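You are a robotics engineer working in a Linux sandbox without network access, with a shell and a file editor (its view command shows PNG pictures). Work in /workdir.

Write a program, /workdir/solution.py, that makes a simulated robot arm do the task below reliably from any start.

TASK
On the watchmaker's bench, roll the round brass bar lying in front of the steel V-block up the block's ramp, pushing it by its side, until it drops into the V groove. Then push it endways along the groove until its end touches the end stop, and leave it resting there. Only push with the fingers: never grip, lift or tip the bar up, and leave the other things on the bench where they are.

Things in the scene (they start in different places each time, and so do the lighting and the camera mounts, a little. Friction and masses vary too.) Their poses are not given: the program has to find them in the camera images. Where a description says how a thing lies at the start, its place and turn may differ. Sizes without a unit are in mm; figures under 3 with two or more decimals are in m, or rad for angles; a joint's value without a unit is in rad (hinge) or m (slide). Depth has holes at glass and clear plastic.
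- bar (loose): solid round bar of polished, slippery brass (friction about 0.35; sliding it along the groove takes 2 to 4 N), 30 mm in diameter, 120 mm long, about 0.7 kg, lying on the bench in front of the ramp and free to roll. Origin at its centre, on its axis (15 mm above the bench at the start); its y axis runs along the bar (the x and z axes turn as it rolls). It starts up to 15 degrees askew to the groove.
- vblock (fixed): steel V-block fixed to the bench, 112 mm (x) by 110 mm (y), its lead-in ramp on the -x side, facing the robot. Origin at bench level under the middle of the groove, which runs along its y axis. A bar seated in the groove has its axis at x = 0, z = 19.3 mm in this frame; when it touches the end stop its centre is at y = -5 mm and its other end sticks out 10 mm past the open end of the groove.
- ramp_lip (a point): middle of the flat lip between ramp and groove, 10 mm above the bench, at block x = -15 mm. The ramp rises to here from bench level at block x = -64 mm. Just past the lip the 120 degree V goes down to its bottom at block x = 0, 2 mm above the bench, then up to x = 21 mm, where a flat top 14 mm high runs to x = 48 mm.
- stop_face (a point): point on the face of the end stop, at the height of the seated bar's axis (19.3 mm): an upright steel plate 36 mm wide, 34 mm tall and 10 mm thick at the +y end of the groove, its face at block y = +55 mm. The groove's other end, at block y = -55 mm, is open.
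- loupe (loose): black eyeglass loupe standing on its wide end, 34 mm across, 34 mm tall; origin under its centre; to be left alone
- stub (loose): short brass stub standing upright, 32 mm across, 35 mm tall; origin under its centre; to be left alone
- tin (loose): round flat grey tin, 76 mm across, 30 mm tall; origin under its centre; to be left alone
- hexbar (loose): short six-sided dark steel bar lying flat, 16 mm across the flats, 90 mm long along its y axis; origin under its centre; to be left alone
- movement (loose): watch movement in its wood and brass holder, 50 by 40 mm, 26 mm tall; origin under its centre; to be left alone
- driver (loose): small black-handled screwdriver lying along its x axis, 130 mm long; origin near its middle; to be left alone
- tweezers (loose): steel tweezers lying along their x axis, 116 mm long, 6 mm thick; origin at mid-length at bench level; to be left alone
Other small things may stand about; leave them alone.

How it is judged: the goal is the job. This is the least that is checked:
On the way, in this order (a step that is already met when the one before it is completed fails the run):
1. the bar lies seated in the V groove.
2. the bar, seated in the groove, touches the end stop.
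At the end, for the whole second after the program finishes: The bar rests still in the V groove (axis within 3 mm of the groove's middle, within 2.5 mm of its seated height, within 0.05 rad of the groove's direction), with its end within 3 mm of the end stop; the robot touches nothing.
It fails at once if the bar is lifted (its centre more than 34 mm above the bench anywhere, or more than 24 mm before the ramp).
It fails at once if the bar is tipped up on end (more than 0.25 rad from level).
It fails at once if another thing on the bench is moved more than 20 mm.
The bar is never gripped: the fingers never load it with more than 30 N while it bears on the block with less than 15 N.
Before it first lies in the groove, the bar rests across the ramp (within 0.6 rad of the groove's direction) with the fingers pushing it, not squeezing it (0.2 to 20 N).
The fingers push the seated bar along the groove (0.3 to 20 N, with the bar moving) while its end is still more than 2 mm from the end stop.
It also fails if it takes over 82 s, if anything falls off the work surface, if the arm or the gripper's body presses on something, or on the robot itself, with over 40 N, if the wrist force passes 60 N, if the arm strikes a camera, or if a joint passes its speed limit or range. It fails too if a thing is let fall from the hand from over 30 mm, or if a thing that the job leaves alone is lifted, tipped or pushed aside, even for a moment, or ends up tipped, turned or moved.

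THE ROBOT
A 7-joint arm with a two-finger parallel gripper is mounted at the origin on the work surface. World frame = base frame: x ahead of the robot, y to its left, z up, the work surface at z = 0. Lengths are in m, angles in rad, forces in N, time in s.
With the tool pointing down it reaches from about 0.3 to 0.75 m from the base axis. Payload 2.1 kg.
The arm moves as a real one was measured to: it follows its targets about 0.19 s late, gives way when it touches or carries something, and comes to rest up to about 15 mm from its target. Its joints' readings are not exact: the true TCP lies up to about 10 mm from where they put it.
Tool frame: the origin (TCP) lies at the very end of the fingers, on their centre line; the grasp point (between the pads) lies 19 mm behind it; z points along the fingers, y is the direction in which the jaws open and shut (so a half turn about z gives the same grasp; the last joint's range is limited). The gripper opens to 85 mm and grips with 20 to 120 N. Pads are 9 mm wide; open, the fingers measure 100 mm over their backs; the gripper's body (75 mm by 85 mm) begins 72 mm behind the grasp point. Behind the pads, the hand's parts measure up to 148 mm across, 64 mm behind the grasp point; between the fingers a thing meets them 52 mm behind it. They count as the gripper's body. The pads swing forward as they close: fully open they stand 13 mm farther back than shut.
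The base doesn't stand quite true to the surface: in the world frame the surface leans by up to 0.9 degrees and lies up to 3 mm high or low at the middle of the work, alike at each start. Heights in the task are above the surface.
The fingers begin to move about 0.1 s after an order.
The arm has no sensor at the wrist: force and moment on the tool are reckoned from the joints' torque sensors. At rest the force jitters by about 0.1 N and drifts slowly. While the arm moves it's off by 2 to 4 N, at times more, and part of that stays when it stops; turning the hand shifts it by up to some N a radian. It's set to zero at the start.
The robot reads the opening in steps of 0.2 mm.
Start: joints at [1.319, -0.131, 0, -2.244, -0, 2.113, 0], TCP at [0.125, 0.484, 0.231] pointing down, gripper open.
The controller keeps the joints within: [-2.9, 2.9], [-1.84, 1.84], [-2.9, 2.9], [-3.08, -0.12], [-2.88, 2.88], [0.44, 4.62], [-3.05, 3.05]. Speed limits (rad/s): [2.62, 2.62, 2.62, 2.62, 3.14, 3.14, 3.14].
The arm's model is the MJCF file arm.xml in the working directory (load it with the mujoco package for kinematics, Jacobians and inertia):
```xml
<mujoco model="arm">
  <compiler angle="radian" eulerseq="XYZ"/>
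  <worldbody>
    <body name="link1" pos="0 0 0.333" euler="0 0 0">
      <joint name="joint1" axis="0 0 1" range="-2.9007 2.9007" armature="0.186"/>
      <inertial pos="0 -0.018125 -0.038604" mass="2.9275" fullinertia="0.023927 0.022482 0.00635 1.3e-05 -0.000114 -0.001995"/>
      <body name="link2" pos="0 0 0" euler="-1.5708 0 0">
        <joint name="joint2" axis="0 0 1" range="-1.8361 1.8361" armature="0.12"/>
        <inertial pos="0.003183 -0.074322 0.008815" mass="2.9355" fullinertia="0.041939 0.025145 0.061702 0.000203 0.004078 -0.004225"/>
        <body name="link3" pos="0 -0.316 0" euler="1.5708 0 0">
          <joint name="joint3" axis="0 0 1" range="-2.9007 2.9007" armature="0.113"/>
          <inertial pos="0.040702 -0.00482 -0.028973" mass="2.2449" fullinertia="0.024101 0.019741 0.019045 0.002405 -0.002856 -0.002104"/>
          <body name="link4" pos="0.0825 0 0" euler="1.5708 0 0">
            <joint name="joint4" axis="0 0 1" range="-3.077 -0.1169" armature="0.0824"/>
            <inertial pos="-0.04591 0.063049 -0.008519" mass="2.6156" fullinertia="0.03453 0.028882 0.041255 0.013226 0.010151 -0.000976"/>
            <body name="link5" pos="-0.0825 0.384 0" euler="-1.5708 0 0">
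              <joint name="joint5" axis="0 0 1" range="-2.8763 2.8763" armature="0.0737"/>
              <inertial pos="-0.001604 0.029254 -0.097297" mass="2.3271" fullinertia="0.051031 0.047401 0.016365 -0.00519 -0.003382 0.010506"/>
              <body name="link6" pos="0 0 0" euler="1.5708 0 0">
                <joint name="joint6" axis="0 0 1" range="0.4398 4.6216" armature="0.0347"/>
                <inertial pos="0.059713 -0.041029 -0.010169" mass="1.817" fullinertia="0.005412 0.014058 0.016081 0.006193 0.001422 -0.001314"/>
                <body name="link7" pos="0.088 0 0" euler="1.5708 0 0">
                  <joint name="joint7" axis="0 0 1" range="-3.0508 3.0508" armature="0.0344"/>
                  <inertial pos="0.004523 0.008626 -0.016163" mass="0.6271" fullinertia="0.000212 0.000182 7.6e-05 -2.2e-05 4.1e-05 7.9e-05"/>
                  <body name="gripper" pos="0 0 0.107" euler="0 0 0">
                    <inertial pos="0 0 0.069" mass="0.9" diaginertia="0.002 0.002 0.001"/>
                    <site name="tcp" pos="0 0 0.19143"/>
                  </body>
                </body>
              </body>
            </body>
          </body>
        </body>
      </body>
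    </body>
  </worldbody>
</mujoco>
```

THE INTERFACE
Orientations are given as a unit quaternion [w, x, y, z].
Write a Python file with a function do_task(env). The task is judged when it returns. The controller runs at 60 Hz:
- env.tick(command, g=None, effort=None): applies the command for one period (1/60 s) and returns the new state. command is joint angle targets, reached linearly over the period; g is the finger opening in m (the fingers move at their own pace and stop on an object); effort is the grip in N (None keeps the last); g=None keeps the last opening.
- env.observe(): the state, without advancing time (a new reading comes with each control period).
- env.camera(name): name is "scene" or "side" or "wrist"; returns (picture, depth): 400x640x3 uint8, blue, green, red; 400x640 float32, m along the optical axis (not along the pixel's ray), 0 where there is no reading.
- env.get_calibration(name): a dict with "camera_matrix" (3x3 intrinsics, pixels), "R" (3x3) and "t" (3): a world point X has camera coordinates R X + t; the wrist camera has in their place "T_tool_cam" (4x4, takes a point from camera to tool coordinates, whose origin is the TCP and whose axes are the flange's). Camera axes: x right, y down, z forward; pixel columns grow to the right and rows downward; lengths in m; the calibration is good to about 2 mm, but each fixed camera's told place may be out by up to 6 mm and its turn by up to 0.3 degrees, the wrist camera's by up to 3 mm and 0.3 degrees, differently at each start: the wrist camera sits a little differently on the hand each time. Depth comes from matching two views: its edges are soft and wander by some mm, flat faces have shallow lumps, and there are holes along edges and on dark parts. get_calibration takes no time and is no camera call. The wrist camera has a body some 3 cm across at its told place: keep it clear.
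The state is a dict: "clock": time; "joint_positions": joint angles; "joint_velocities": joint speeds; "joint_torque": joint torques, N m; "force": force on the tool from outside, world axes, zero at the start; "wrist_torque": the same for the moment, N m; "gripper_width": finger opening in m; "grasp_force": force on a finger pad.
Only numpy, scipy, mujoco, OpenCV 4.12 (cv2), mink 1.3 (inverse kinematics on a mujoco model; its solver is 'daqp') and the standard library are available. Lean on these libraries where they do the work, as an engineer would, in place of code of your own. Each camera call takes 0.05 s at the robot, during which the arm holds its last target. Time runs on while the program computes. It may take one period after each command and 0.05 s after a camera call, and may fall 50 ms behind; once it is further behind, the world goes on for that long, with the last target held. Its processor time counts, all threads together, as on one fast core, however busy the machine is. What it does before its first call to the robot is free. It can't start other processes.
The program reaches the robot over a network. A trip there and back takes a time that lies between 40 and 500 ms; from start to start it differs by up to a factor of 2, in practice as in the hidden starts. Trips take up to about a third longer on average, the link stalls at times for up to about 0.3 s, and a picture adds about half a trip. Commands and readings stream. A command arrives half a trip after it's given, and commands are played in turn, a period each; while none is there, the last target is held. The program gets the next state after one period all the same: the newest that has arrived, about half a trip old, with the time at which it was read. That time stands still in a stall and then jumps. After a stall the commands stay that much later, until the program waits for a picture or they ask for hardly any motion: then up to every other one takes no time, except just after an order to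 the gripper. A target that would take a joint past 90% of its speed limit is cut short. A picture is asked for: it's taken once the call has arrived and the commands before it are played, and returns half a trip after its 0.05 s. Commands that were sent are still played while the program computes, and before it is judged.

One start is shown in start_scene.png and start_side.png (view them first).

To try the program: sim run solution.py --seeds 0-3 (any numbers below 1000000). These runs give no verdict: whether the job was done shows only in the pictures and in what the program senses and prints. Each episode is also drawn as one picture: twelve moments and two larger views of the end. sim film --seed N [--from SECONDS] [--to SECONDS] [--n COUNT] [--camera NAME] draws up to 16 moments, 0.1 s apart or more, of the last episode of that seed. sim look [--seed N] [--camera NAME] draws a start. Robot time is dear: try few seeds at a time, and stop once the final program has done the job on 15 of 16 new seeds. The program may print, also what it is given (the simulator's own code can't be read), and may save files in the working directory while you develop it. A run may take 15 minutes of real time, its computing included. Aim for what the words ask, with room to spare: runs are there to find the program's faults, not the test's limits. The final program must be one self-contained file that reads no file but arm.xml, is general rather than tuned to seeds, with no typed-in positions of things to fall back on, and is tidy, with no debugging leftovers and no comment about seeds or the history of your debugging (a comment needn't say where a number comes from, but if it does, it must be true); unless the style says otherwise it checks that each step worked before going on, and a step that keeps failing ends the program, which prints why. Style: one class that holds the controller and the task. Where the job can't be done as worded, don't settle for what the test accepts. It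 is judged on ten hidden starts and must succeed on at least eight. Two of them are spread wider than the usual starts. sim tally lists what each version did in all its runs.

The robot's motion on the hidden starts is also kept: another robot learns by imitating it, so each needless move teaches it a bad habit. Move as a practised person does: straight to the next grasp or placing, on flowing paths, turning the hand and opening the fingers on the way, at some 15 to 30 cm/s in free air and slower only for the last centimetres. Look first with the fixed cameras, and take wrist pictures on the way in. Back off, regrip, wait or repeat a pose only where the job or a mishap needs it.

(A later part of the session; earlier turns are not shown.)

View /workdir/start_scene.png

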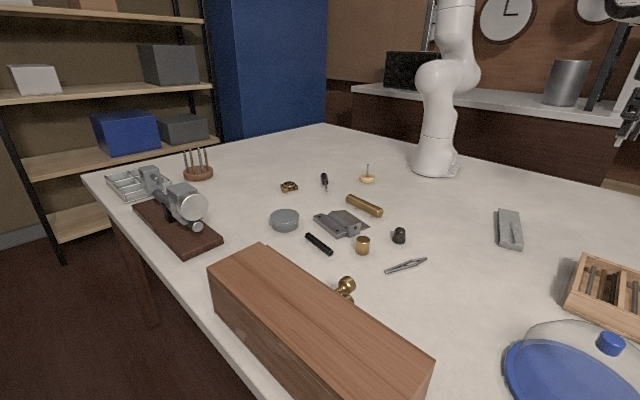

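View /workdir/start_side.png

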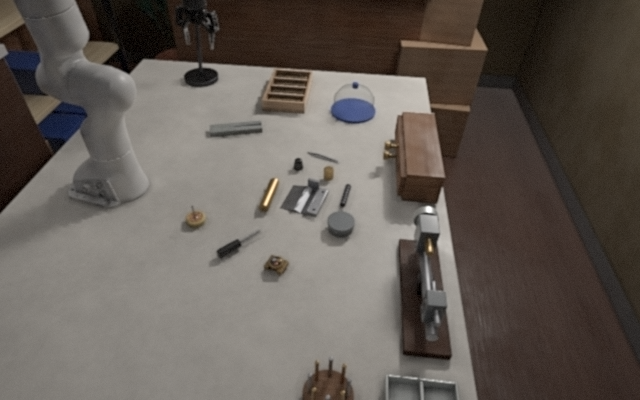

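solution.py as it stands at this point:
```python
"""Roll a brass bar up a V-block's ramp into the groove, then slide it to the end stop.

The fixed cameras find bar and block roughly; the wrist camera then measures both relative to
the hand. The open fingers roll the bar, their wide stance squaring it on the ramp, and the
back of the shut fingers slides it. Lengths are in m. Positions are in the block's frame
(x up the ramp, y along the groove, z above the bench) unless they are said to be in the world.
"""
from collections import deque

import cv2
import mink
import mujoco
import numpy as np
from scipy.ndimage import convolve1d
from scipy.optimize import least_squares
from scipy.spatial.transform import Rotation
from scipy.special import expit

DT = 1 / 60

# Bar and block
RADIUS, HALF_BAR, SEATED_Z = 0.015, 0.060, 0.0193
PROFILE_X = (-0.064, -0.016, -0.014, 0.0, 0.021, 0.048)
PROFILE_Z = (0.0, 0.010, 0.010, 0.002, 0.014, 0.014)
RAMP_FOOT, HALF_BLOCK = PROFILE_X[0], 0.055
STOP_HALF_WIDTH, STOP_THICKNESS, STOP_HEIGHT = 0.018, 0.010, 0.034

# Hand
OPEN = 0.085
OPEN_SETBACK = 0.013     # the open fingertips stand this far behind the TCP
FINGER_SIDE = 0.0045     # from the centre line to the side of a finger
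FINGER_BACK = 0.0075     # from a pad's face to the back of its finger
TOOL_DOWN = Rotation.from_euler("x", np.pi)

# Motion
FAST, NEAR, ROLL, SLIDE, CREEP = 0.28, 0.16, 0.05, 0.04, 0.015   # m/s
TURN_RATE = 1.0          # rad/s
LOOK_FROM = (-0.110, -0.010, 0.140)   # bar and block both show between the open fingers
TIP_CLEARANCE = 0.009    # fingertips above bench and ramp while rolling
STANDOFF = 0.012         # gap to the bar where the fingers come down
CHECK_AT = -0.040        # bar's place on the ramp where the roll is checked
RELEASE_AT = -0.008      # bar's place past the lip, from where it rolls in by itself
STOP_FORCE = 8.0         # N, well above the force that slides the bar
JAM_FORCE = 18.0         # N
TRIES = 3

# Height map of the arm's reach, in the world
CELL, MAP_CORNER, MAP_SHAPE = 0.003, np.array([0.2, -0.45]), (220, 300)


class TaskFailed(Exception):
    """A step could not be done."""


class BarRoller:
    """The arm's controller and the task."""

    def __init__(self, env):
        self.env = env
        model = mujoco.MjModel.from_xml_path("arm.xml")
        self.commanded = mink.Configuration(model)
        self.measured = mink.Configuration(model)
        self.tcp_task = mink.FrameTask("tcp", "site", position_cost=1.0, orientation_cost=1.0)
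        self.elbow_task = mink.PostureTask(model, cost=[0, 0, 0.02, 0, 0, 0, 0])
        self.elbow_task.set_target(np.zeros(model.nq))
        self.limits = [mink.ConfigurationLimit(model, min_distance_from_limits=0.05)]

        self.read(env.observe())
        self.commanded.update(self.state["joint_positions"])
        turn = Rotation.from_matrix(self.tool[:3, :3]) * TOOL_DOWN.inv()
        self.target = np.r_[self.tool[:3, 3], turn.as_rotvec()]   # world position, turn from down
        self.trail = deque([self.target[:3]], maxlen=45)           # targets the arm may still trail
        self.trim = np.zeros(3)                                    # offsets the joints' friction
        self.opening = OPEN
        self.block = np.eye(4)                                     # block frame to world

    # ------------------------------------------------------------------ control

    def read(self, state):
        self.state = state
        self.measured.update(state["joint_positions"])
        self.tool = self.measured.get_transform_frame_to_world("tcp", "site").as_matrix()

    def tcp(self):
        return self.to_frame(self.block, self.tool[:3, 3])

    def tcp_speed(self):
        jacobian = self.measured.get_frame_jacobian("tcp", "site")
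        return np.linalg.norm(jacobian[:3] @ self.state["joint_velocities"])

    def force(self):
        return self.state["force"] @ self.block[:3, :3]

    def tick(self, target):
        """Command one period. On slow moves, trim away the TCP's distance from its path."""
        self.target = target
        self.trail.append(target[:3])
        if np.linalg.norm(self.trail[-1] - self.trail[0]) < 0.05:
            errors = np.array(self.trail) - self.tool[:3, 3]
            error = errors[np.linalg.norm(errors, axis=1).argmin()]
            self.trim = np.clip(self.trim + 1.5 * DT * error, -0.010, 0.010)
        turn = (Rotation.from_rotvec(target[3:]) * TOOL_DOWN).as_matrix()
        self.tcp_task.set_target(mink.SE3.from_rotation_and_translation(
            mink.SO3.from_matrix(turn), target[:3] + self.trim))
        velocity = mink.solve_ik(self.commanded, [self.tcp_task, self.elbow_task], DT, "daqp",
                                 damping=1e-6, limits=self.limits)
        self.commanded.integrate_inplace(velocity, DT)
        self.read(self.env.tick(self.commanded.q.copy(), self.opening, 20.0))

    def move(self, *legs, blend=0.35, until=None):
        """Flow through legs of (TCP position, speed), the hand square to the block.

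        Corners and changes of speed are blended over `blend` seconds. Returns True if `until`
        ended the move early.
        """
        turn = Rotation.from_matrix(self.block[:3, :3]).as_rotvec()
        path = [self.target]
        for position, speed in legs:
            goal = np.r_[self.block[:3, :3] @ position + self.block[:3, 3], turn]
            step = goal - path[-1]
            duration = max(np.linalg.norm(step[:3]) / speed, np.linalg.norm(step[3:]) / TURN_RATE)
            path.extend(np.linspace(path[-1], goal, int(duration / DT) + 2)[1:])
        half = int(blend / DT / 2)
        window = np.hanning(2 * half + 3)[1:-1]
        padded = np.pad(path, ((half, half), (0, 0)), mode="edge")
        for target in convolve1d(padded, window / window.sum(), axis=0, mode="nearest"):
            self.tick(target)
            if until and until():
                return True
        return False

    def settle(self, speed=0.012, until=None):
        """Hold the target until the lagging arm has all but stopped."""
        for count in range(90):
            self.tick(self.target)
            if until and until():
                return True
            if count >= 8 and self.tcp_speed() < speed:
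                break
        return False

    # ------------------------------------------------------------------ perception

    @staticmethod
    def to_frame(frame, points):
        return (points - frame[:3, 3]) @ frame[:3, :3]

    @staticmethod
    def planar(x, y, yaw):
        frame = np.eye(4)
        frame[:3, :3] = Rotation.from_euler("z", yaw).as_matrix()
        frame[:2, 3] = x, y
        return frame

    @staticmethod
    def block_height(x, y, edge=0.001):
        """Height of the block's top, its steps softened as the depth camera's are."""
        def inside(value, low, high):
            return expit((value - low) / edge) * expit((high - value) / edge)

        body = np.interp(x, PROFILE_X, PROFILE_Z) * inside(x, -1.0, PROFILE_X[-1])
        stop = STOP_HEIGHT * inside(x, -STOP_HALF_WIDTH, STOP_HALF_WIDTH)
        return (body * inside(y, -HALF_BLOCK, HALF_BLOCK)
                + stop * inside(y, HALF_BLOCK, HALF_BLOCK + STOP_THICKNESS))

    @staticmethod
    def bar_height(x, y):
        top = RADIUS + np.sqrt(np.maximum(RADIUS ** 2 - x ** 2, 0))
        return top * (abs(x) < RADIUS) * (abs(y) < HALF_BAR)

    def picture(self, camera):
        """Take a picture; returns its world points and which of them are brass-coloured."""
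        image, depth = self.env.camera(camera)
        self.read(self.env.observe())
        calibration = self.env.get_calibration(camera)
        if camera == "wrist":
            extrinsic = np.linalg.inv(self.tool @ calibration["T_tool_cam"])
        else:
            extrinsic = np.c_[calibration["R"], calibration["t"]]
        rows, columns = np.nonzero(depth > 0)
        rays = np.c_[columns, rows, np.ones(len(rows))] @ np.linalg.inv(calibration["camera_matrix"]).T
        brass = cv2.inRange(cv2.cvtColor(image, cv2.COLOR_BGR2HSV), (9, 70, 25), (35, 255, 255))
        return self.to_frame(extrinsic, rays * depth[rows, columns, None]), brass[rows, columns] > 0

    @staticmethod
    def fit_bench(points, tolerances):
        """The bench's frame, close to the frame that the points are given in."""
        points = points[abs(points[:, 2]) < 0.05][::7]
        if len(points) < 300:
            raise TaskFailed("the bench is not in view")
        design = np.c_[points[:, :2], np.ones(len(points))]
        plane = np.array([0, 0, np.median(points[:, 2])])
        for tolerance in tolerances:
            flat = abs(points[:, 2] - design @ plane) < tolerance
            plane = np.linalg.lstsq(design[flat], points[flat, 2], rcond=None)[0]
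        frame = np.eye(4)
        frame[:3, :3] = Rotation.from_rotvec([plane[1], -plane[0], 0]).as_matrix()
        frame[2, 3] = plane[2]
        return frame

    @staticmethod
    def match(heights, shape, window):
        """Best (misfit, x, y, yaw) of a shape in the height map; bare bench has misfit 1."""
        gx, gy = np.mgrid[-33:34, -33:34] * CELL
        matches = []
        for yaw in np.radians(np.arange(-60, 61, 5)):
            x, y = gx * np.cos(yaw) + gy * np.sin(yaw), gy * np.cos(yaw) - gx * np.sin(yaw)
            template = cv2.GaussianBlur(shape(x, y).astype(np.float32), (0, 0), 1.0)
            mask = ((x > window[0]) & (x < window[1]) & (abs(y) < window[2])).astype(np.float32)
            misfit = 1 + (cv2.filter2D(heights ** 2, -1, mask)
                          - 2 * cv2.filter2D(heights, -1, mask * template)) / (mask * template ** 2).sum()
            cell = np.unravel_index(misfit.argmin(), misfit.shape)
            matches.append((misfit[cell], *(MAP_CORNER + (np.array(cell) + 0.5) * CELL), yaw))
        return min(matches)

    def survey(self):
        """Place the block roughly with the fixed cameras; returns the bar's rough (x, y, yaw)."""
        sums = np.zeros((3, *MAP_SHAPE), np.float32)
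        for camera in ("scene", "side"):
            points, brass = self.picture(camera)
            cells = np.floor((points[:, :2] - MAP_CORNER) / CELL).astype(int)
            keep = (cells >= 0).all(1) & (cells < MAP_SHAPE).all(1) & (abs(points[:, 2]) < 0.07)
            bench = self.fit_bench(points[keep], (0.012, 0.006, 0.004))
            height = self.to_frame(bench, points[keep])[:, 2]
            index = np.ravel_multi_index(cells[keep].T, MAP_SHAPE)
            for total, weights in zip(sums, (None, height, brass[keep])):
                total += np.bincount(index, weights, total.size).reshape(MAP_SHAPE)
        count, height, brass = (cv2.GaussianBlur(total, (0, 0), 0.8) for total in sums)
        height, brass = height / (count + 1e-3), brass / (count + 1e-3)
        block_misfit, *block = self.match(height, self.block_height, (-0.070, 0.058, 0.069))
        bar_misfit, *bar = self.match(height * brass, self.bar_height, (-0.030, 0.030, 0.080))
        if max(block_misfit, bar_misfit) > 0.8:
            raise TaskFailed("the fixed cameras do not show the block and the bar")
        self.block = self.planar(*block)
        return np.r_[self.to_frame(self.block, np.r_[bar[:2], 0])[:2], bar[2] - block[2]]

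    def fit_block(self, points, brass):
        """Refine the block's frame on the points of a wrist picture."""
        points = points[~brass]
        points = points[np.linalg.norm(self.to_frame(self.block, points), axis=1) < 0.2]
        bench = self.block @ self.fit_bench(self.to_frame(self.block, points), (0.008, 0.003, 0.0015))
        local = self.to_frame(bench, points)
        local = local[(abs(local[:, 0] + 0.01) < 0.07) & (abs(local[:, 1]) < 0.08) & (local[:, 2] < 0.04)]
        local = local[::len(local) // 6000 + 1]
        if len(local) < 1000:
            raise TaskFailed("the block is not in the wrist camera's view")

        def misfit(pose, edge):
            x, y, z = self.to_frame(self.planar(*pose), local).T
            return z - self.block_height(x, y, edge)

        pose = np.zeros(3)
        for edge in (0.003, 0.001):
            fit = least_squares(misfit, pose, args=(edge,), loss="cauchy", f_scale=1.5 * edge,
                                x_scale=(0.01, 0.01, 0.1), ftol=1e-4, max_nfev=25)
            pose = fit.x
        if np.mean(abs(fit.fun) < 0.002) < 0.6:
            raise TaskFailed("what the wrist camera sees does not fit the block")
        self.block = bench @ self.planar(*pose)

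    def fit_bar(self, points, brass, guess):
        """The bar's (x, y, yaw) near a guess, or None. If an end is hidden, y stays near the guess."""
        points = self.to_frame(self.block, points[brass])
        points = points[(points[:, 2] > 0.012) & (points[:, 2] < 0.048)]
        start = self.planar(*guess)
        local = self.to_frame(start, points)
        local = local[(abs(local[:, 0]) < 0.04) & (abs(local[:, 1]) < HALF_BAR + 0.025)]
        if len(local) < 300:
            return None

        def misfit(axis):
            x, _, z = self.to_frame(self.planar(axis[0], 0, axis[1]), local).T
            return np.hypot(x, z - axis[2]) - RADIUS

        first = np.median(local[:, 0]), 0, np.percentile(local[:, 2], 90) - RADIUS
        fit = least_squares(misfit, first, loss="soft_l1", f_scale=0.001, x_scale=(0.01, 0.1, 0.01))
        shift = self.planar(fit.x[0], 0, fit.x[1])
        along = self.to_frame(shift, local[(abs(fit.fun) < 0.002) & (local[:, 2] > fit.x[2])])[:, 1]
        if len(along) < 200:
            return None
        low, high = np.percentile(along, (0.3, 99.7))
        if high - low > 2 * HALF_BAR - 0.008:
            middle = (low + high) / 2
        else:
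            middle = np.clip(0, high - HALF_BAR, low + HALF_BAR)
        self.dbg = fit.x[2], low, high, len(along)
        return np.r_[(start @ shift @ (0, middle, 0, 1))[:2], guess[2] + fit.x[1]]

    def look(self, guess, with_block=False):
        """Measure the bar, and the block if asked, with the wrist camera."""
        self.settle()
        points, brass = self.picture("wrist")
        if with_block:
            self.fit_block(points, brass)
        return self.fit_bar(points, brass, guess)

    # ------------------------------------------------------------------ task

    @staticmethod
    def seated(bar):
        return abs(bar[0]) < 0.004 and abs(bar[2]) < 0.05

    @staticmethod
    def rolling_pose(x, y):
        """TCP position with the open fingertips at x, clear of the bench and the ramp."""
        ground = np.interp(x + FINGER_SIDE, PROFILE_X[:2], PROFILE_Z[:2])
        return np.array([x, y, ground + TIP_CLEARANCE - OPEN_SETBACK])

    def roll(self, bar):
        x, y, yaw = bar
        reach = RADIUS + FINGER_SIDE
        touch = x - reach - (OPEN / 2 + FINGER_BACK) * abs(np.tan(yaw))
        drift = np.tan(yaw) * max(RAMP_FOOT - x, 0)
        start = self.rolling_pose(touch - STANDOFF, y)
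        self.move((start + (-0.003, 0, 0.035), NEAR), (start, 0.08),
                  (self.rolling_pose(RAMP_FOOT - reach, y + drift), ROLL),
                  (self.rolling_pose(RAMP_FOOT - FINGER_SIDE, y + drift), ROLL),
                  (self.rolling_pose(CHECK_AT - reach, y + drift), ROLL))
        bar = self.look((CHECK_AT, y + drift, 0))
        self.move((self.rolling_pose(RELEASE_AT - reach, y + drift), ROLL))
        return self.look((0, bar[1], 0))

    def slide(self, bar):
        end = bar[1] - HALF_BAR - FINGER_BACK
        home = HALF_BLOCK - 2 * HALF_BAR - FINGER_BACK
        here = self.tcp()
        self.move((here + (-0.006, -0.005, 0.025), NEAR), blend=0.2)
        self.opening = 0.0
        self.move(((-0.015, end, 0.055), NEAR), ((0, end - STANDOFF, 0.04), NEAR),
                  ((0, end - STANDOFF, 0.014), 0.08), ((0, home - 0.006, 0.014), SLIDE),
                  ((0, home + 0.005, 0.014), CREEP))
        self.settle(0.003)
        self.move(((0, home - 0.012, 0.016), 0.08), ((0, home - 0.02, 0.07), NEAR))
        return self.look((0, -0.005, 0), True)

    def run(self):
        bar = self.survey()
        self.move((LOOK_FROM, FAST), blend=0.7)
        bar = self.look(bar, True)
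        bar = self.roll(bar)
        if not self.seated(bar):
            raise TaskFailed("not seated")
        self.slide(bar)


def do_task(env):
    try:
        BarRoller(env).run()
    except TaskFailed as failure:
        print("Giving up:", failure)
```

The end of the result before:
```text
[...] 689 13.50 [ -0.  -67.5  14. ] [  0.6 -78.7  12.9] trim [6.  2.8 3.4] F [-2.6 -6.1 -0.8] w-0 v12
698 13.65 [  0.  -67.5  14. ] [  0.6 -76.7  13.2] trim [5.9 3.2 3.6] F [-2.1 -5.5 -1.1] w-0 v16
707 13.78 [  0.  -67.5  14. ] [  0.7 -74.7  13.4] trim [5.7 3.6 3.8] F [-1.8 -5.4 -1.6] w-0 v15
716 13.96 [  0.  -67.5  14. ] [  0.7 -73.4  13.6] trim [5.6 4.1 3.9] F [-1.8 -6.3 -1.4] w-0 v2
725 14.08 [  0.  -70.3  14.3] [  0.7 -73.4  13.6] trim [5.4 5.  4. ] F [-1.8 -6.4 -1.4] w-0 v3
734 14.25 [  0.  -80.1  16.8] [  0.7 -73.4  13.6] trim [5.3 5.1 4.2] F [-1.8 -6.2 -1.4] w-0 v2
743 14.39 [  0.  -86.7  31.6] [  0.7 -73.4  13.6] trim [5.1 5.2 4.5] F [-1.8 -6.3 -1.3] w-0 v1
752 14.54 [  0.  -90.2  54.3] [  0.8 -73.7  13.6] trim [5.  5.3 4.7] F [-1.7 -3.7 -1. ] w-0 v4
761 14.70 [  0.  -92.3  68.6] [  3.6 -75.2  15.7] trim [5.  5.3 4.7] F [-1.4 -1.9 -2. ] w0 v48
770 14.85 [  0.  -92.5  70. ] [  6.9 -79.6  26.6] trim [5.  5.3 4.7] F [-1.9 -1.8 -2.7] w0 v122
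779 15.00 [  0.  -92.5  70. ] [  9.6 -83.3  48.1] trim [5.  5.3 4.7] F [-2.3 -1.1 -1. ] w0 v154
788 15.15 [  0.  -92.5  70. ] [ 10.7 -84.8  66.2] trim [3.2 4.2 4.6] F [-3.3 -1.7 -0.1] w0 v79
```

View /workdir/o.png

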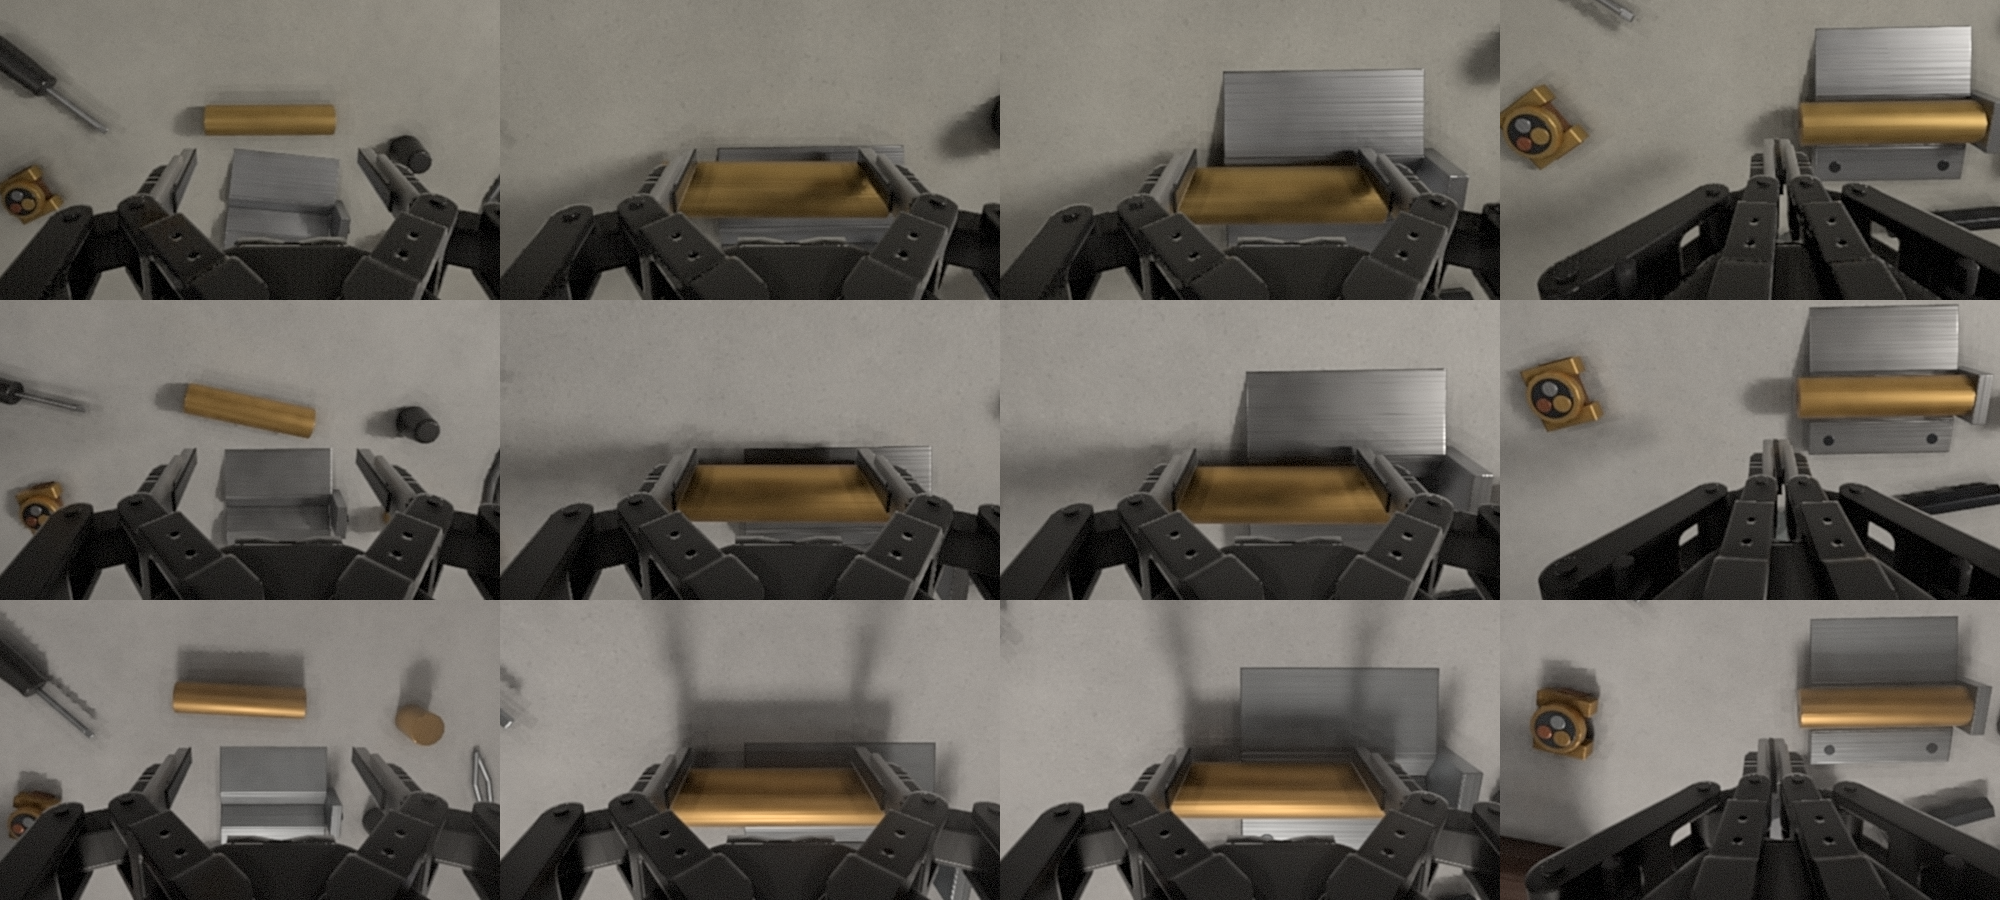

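```bash
cd /workdir; cat > spin.py <<'E'
exec(open('dev.py').read())
class Dev(Dev):
    def run(s):
        bar=s.survey(); s.move((LOOK_FROM,FAST),blend=.7); bar=s.look(bar,True); x,y,yaw=bar
        st=s.rolling_pose(x-.045,y); s.move((st+(0,0,.035),NEAR),(st,.08),(s.rolling_pose(-.08,y),ROLL))
        for x in np.arange(-.076,-.035,.005):
            s.move((s.rolling_pose(x,y),ROLL),blend=.2); s.settle(); s.look((x+.015,y,0)); print(s.force())
E
sim run spin.py --seeds 1; ls -t data | head -1
cat > unwrap.py <<'E'
import pickle,sys,numpy as np,cv2
log,shots=pickle.load(open(sys.argv[1],'rb'))
cv2.imwrite('o.png',np.hstack([cv2.resize(cv2.createCLAHE(4,(1,1)).apply(s[5][0][235:335,310:370,2].copy()),None,fx=3,fy=7,interpolation=2) for s in shots[3:]]))
E
python unwrap.py data/$(ls -t data | head -1)
```

View /workdir/o.png

```text
seed 1: ran (20.38 s, 0.35 s of it while the program computed)
  peaks (forces smoothed over 0.04 s; joint_speed as a share of its limit): {'wrist_N': 6.91, 'joint_speed': 0.26}
  printed:
      block [628.   46.7   5.9] yaw 13.8 moved [11.4 -5.9  5.9] -1.2
    t=4.7 bar [-116.6  -33.6   -1.9] tcp [-122.6   -8.7  134.5] [  14.5  -58.4   58.8 3834. ]
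    t=9.1 bar [-60.7 -33.6   0.8] tcp [-83.4 -34.1  -2.7] [  14.1  -49.8   50.4 9912. ]
    [-10.1   0.3   5.1]
    t=10.4 bar [-48.7 -33.6   0.8] tcp [-72.6 -32.8  -4.5] [   16.4   -47.5    49.3 10327. ]
    [-10.8   0.6   6.1]
    t=11.6 bar [-43.4 -33.6   0.8] tcp [-67.5 -32.8  -3.6] [   17.9   -47.4    48.6 10342. ]
    [-9.8  0.5  4.5]
    t=12.7 bar [-38.6 -33.6   0.8] tcp [-62.7 -33.2  -2.6] [   18.8   -47.6    48.5 10342. ]
    [-10.2   0.8   5.2]
    t=13.9 bar [-33.7 -33.6   0.8] tcp [-57.8 -33.5  -1.6] [   19.7   -48.     48.4 10347. ]
    [-9.6  1.3  5.1]
    t=15.1 bar [-28.6 -33.6   0.8] tcp [-52.7 -33.7  -0.5] [   20.8   -48.2    48.4 10346. ]
    [-9.5  1.4  4.8]
    t=16.3 bar [-22.8 -33.6   0.9] tcp [-46.9 -33.6   0.6] [   21.9   -48.2    48.2 10394. ]
    [-10.6   1.6   4.3]
    t=17.7 bar [ -2.9 -33.6   0.4] tcp [-34.7 -32.5  -2.3] [  16.7  -48.5   50.8 9719. ]
    [-5.6  1.8  1.2]
    t=18.9 bar [ -3.2 -33.6   0.4] tcp [-30.3 -33.6   0.6] [  16.5  -49.8   50.6 9921. ]
    [-6.1  1.7  0.2]
seed 1 drawn, picture: /workdir/pics/film_19_1.png
1 run
d_628_46.pkl
```

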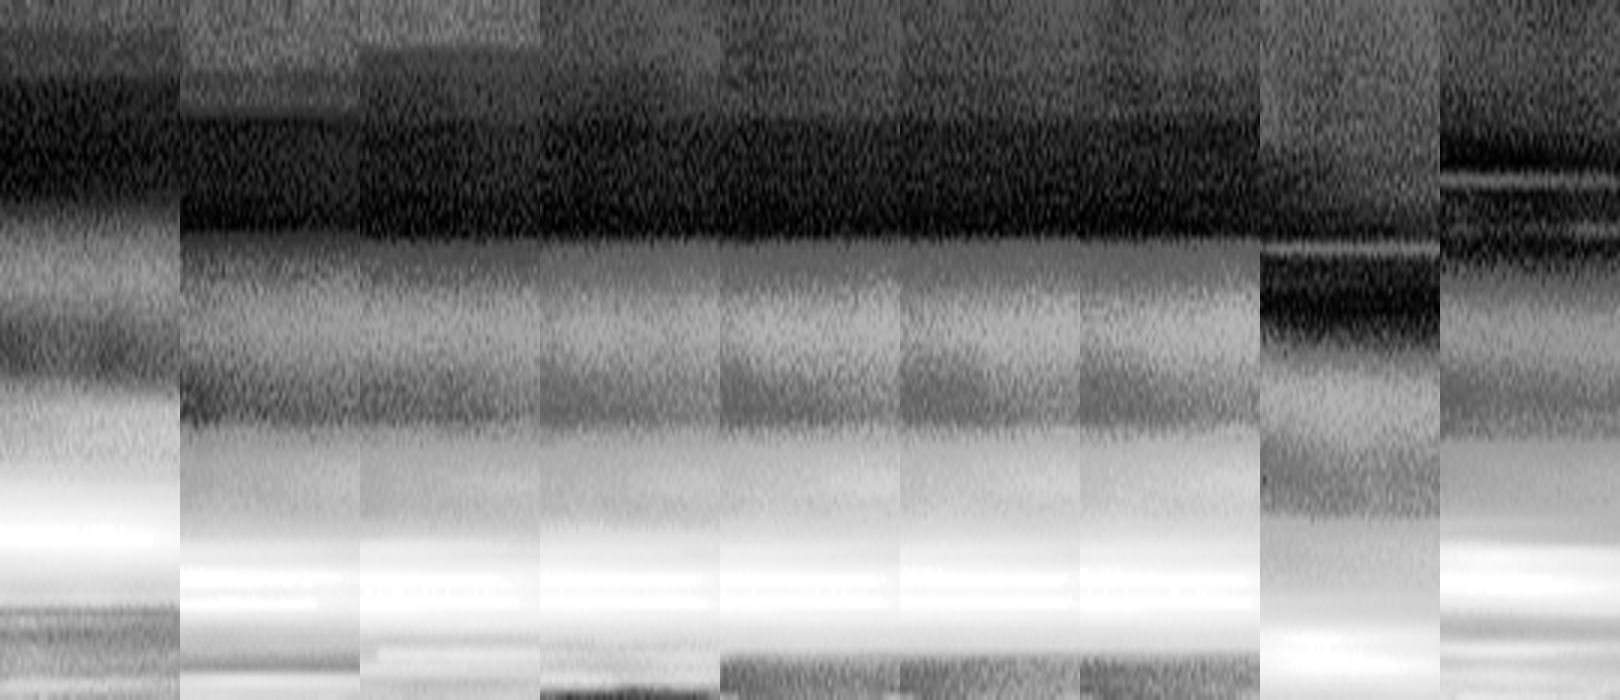

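```bash
cd /workdir; cat > unwrap.py <<'E'
import pickle,sys,numpy as np,cv2
from scipy.ndimage import gaussian_filter1d as g
log,shots=pickle.load(open(sys.argv[1],'rb'))
out=[]
for s in shots[3:]:
    a=np.log(s[5][0][int(sys.argv[2]):int(sys.argv[2])+100,270:400].astype('f4').sum(2)+10); a=g(a,8,axis=1); a=a-g(a,2.5,axis=0)
    out.append(cv2.resize(np.clip(128+a*4000,0,255).astype('u1'),(170,700),interpolation=2))
cv2.imwrite('o.png',np.hstack(out))
E
python unwrap.py data/d_628_46.pkl 235
```

View /workdir/o.png

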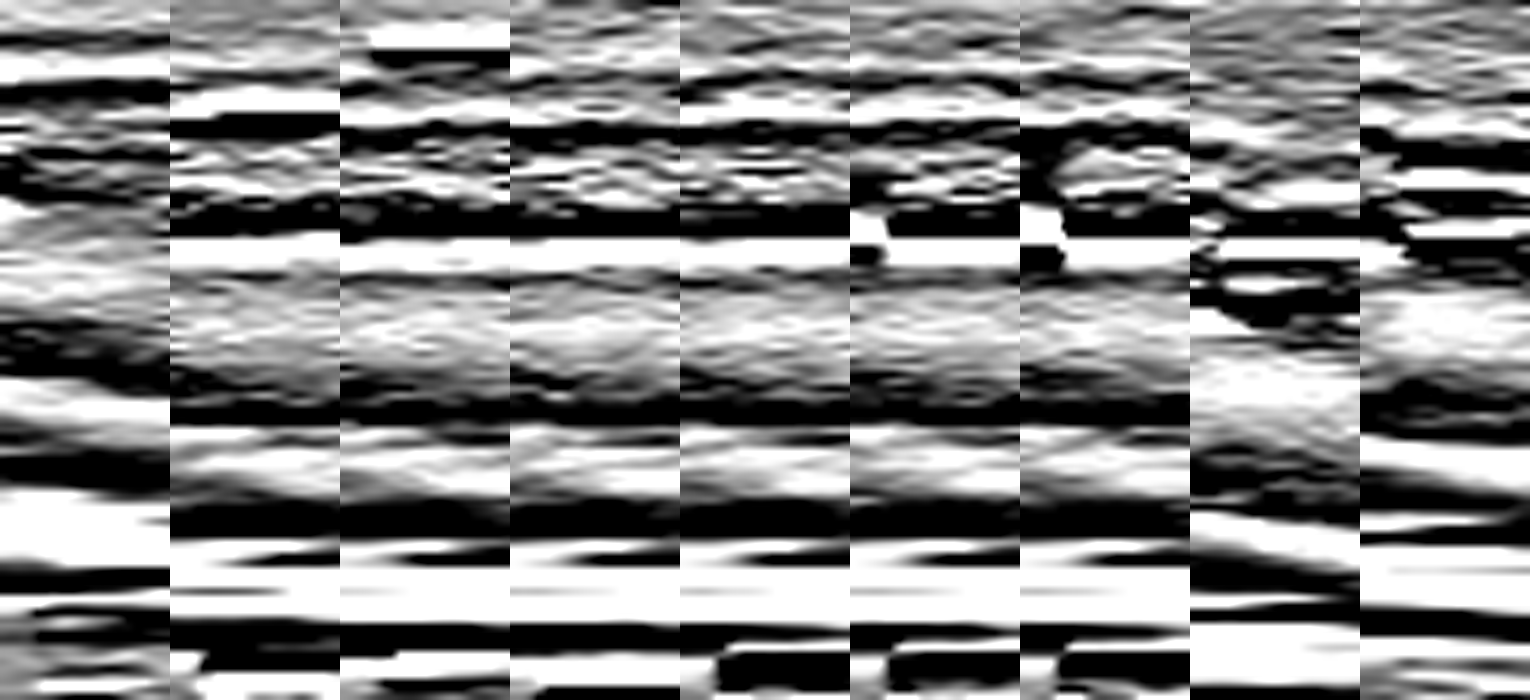

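```bash
cd /workdir; python - <<'E'
s=open('solution.py').read()
s=s.replace("turn = Rotation.from_matrix(self.block[:3, :3]).as_rotvec()","turn = (Rotation.from_matrix(self.block[:3, :3]) * self.extra).as_rotvec()").replace("        self.opening = OPEN\n","        self.opening = OPEN\n        self.extra = Rotation.identity()\n")
open('solution.py','w').write(s)
E
cat > spinB.py <<'E'
exec(open('dev.py').read())
class Dev(Dev):
    def run(s):
        bar=s.survey(); s.move((LOOK_FROM,FAST),blend=.7); bar=s.look(bar,True); x,y,yaw=bar
        t=np.radians(30); s.extra=Rotation.from_euler('y',-t)
        d=np.array([np.sin(t),0,-np.cos(t)]); n=np.array([np.cos(t),0,np.sin(t)])
        def P(x): return np.array([x,y,np.interp(x,PROFILE_X[:2],PROFILE_Z[:2])+.007])-.008*n+.013*d
        st=P(x-.04); s.move((st+(0,0,.035),NEAR),(st+(0,0,.003),.06),(P(-.078),ROLL))
        for x in np.arange(-.072,-.030,.005):
            s.move((P(x),ROLL),blend=.2); s.settle(); s.look((x+.012,y,0)); print(s.force())
E
cat > spinA.py <<'E'
exec(open('dev.py').read())
class Dev(Dev):
    def run(s):
        bar=s.survey(); s.move((LOOK_FROM,FAST),blend=.7); bar=s.look(bar,True); x,y,yaw=bar
        s.extra=Rotation.from_euler('z',np.pi/2); s.opening=0.
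        def P(x): return np.array([x,y-.003,np.interp(x+.007,PROFILE_X[:2],PROFILE_Z[:2])+.006])
        st=P(x-.05); s.move((st+(0,0,.035),NEAR),(st+(0,0,.003),.06),(P(-.085),ROLL))
        for x in np.arange(-.078,-.036,.005):
            s.move((P(x),ROLL),blend=.2); s.settle(); s.look((x+.02,y,0)); print(s.force())
E
sim run spinB.py --seeds 1; cp data/$(ls -t data | head -1) data/B.pkl; sim run spinA.py --seeds 1; cp data/$(ls -t data | head -1) data/A.pkl
python unwrap.py data/B.pkl 215; cp o.png w.png
python - <<'E'
import pickle,numpy as np,cv2
cv2.imwrite('o.png',np.vstack([np.hstack([s[5][0] for s in pickle.load(open(f,'rb'))[1][4:11:3]]) for f in ('data/A.pkl','data/B.pkl')]))
E
```

View /workdir/o.png

View /workdir/w.png

```text
seed 1: ran (20.69 s, 0.33 s of it while the program computed)
  peaks (forces smoothed over 0.04 s; joint_speed as a share of its limit): {'wrist_N': 5.24, 'joint_speed': 0.71}
  printed:
      block [628.   46.7   5.9] yaw 13.8 moved [11.4 -5.9  5.9] -1.2
    t=4.7 bar [-116.6  -33.6   -1.9] tcp [-122.6   -8.7  134.5] [  14.5  -58.4   58.8 3834. ]
    t=9.2 bar [-66.2 -33.6   0.8] tcp [-77.7 -34.8 -10.7] [  14.5  -51.2   49.4 8217. ]
    [-10.2   1.3  -0.2]
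    t=10.5 bar [-56.9 -33.6   0.8] tcp [-68.8 -34.4  -7.2] [  16.2  -51.1   50.4 8051. ]
    [-10.5   0.5  -0.6]
    t=11.8 bar [-51.2 -33.6   0.7] tcp [-62.6 -33.1  -8.3] [  17.1  -49.2   51.1 8281. ]
    [-9.7 -0.2 -0.6]
    t=12.9 bar [-46.1 -33.6   0.6] tcp [-57.6 -32.9  -6.8] [  18.4  -49.5   51.4 8147. ]
    [-10.7   0.7   0.2]
    t=14.1 bar [-41.  -33.6   0.6] tcp [-52.5 -33.1  -5.9] [  19.4  -49.5   51.5 8226. ]
    [-10.    1.5  -0.5]
    t=15.3 bar [-36.1 -33.6   0.7] tcp [-47.6 -33.4  -4.8] [  20.5  -50.    51.3 8217. ]
    [-10.    1.8  -0.7]
    t=16.5 bar [-31.2 -33.6   0.7] tcp [-42.7 -33.7  -3.7] [  21.5  -49.9   51.3 8216. ]
    [-11.    1.2  -0.4]
    t=18.1 bar [ -7.4 -33.6   0.4] tcp [-31.3 -33.   -1.3] [  16.2  -53.2   57.2 7475. ]
    [-6.7  1.9 -1.4]
    t=19.2 bar [ -7.2 -33.6   0.5] tcp [-29.2 -33.5  -0.7] [  16.6  -53.7   55.  7455. ]
    [-6.7  1.  -1.6]
seed 1 drawn, picture: /workdir/pics/film_20_1.png
1 run
seed 1: ran (21.64 s, 0.23 s of it while the program computed)
  peaks (forces smoothed over 0.04 s; joint_speed as a share of its limit): {'wrist_N': 6.32, 'joint_speed': 0.33}
  printed:
      block [628.   46.7   5.9] yaw 13.8 moved [11.4 -5.9  5.9] -1.2
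    t=4.7 bar [-116.6  -33.6   -1.9] tcp [-122.6   -8.7  134.5] [  14.5  -58.4   58.8 3834. ]
    t=9.9 bar [-64.8 -33.6   0.5] tcp [-88.8 -37.5   6. ] [  14.   -54.9   10.6 6319. ]
    [-3.2  1.1  2.7]
    t=11.3 bar [-49.9 -33.6   2.9] tcp [-74.1 -35.3   5.3] [  16.5  -54.    11.8 6578. ]
    [-2.   1.4  2.7]
    t=12.6 bar [-45.1 -33.6   2.8] tcp [-69.3 -35.7   6.5] [  17.7  -53.7   11.6 6468. ]
    [-2.2  0.7  2.8]
    t=13.7 bar [-41.6 -33.6   5.3] tcp [-65.8 -36.4   8.1] [  18.6  -53.9   11.6 6380. ]
    [-2.6  1.3  3.5]
    t=15.0 bar [-36.4 -33.6   9.9] tcp [-60.9 -37.3   8.8] [  20.   -53.5   10.3 6270. ]
    [-3.3  1.5  3.3]
    t=16.2 bar [-30.  -33.6  13.5] tcp [-55.4 -37.2   9.8] [  21.5  -51.7   49.8 6109. ]
    [-4.3  0.9  2.9]
    t=17.4 bar [-22.2 -33.6  19. ] tcp [-49.1 -36.7  10.9] [  23.4  -49.    49.7 5885. ]
    [-4.3  0.7  3.2]
    t=19.0 bar [ -3.3 -33.6   0.7] tcp [-37.1 -33.    8.8] [  16.3  -45.2   18.2 6313. ]
    [0.8 0.6 0.9]
    t=20.2 bar [ -3.4 -33.6   0.3] tcp [-32.5 -34.3  12. ] [  16.3  -45.3   17.3 5861. ]
    [ 0.1  1.  -0.5]
seed 1 drawn, picture: /workdir/pics/film_21_1.png
1 run
```

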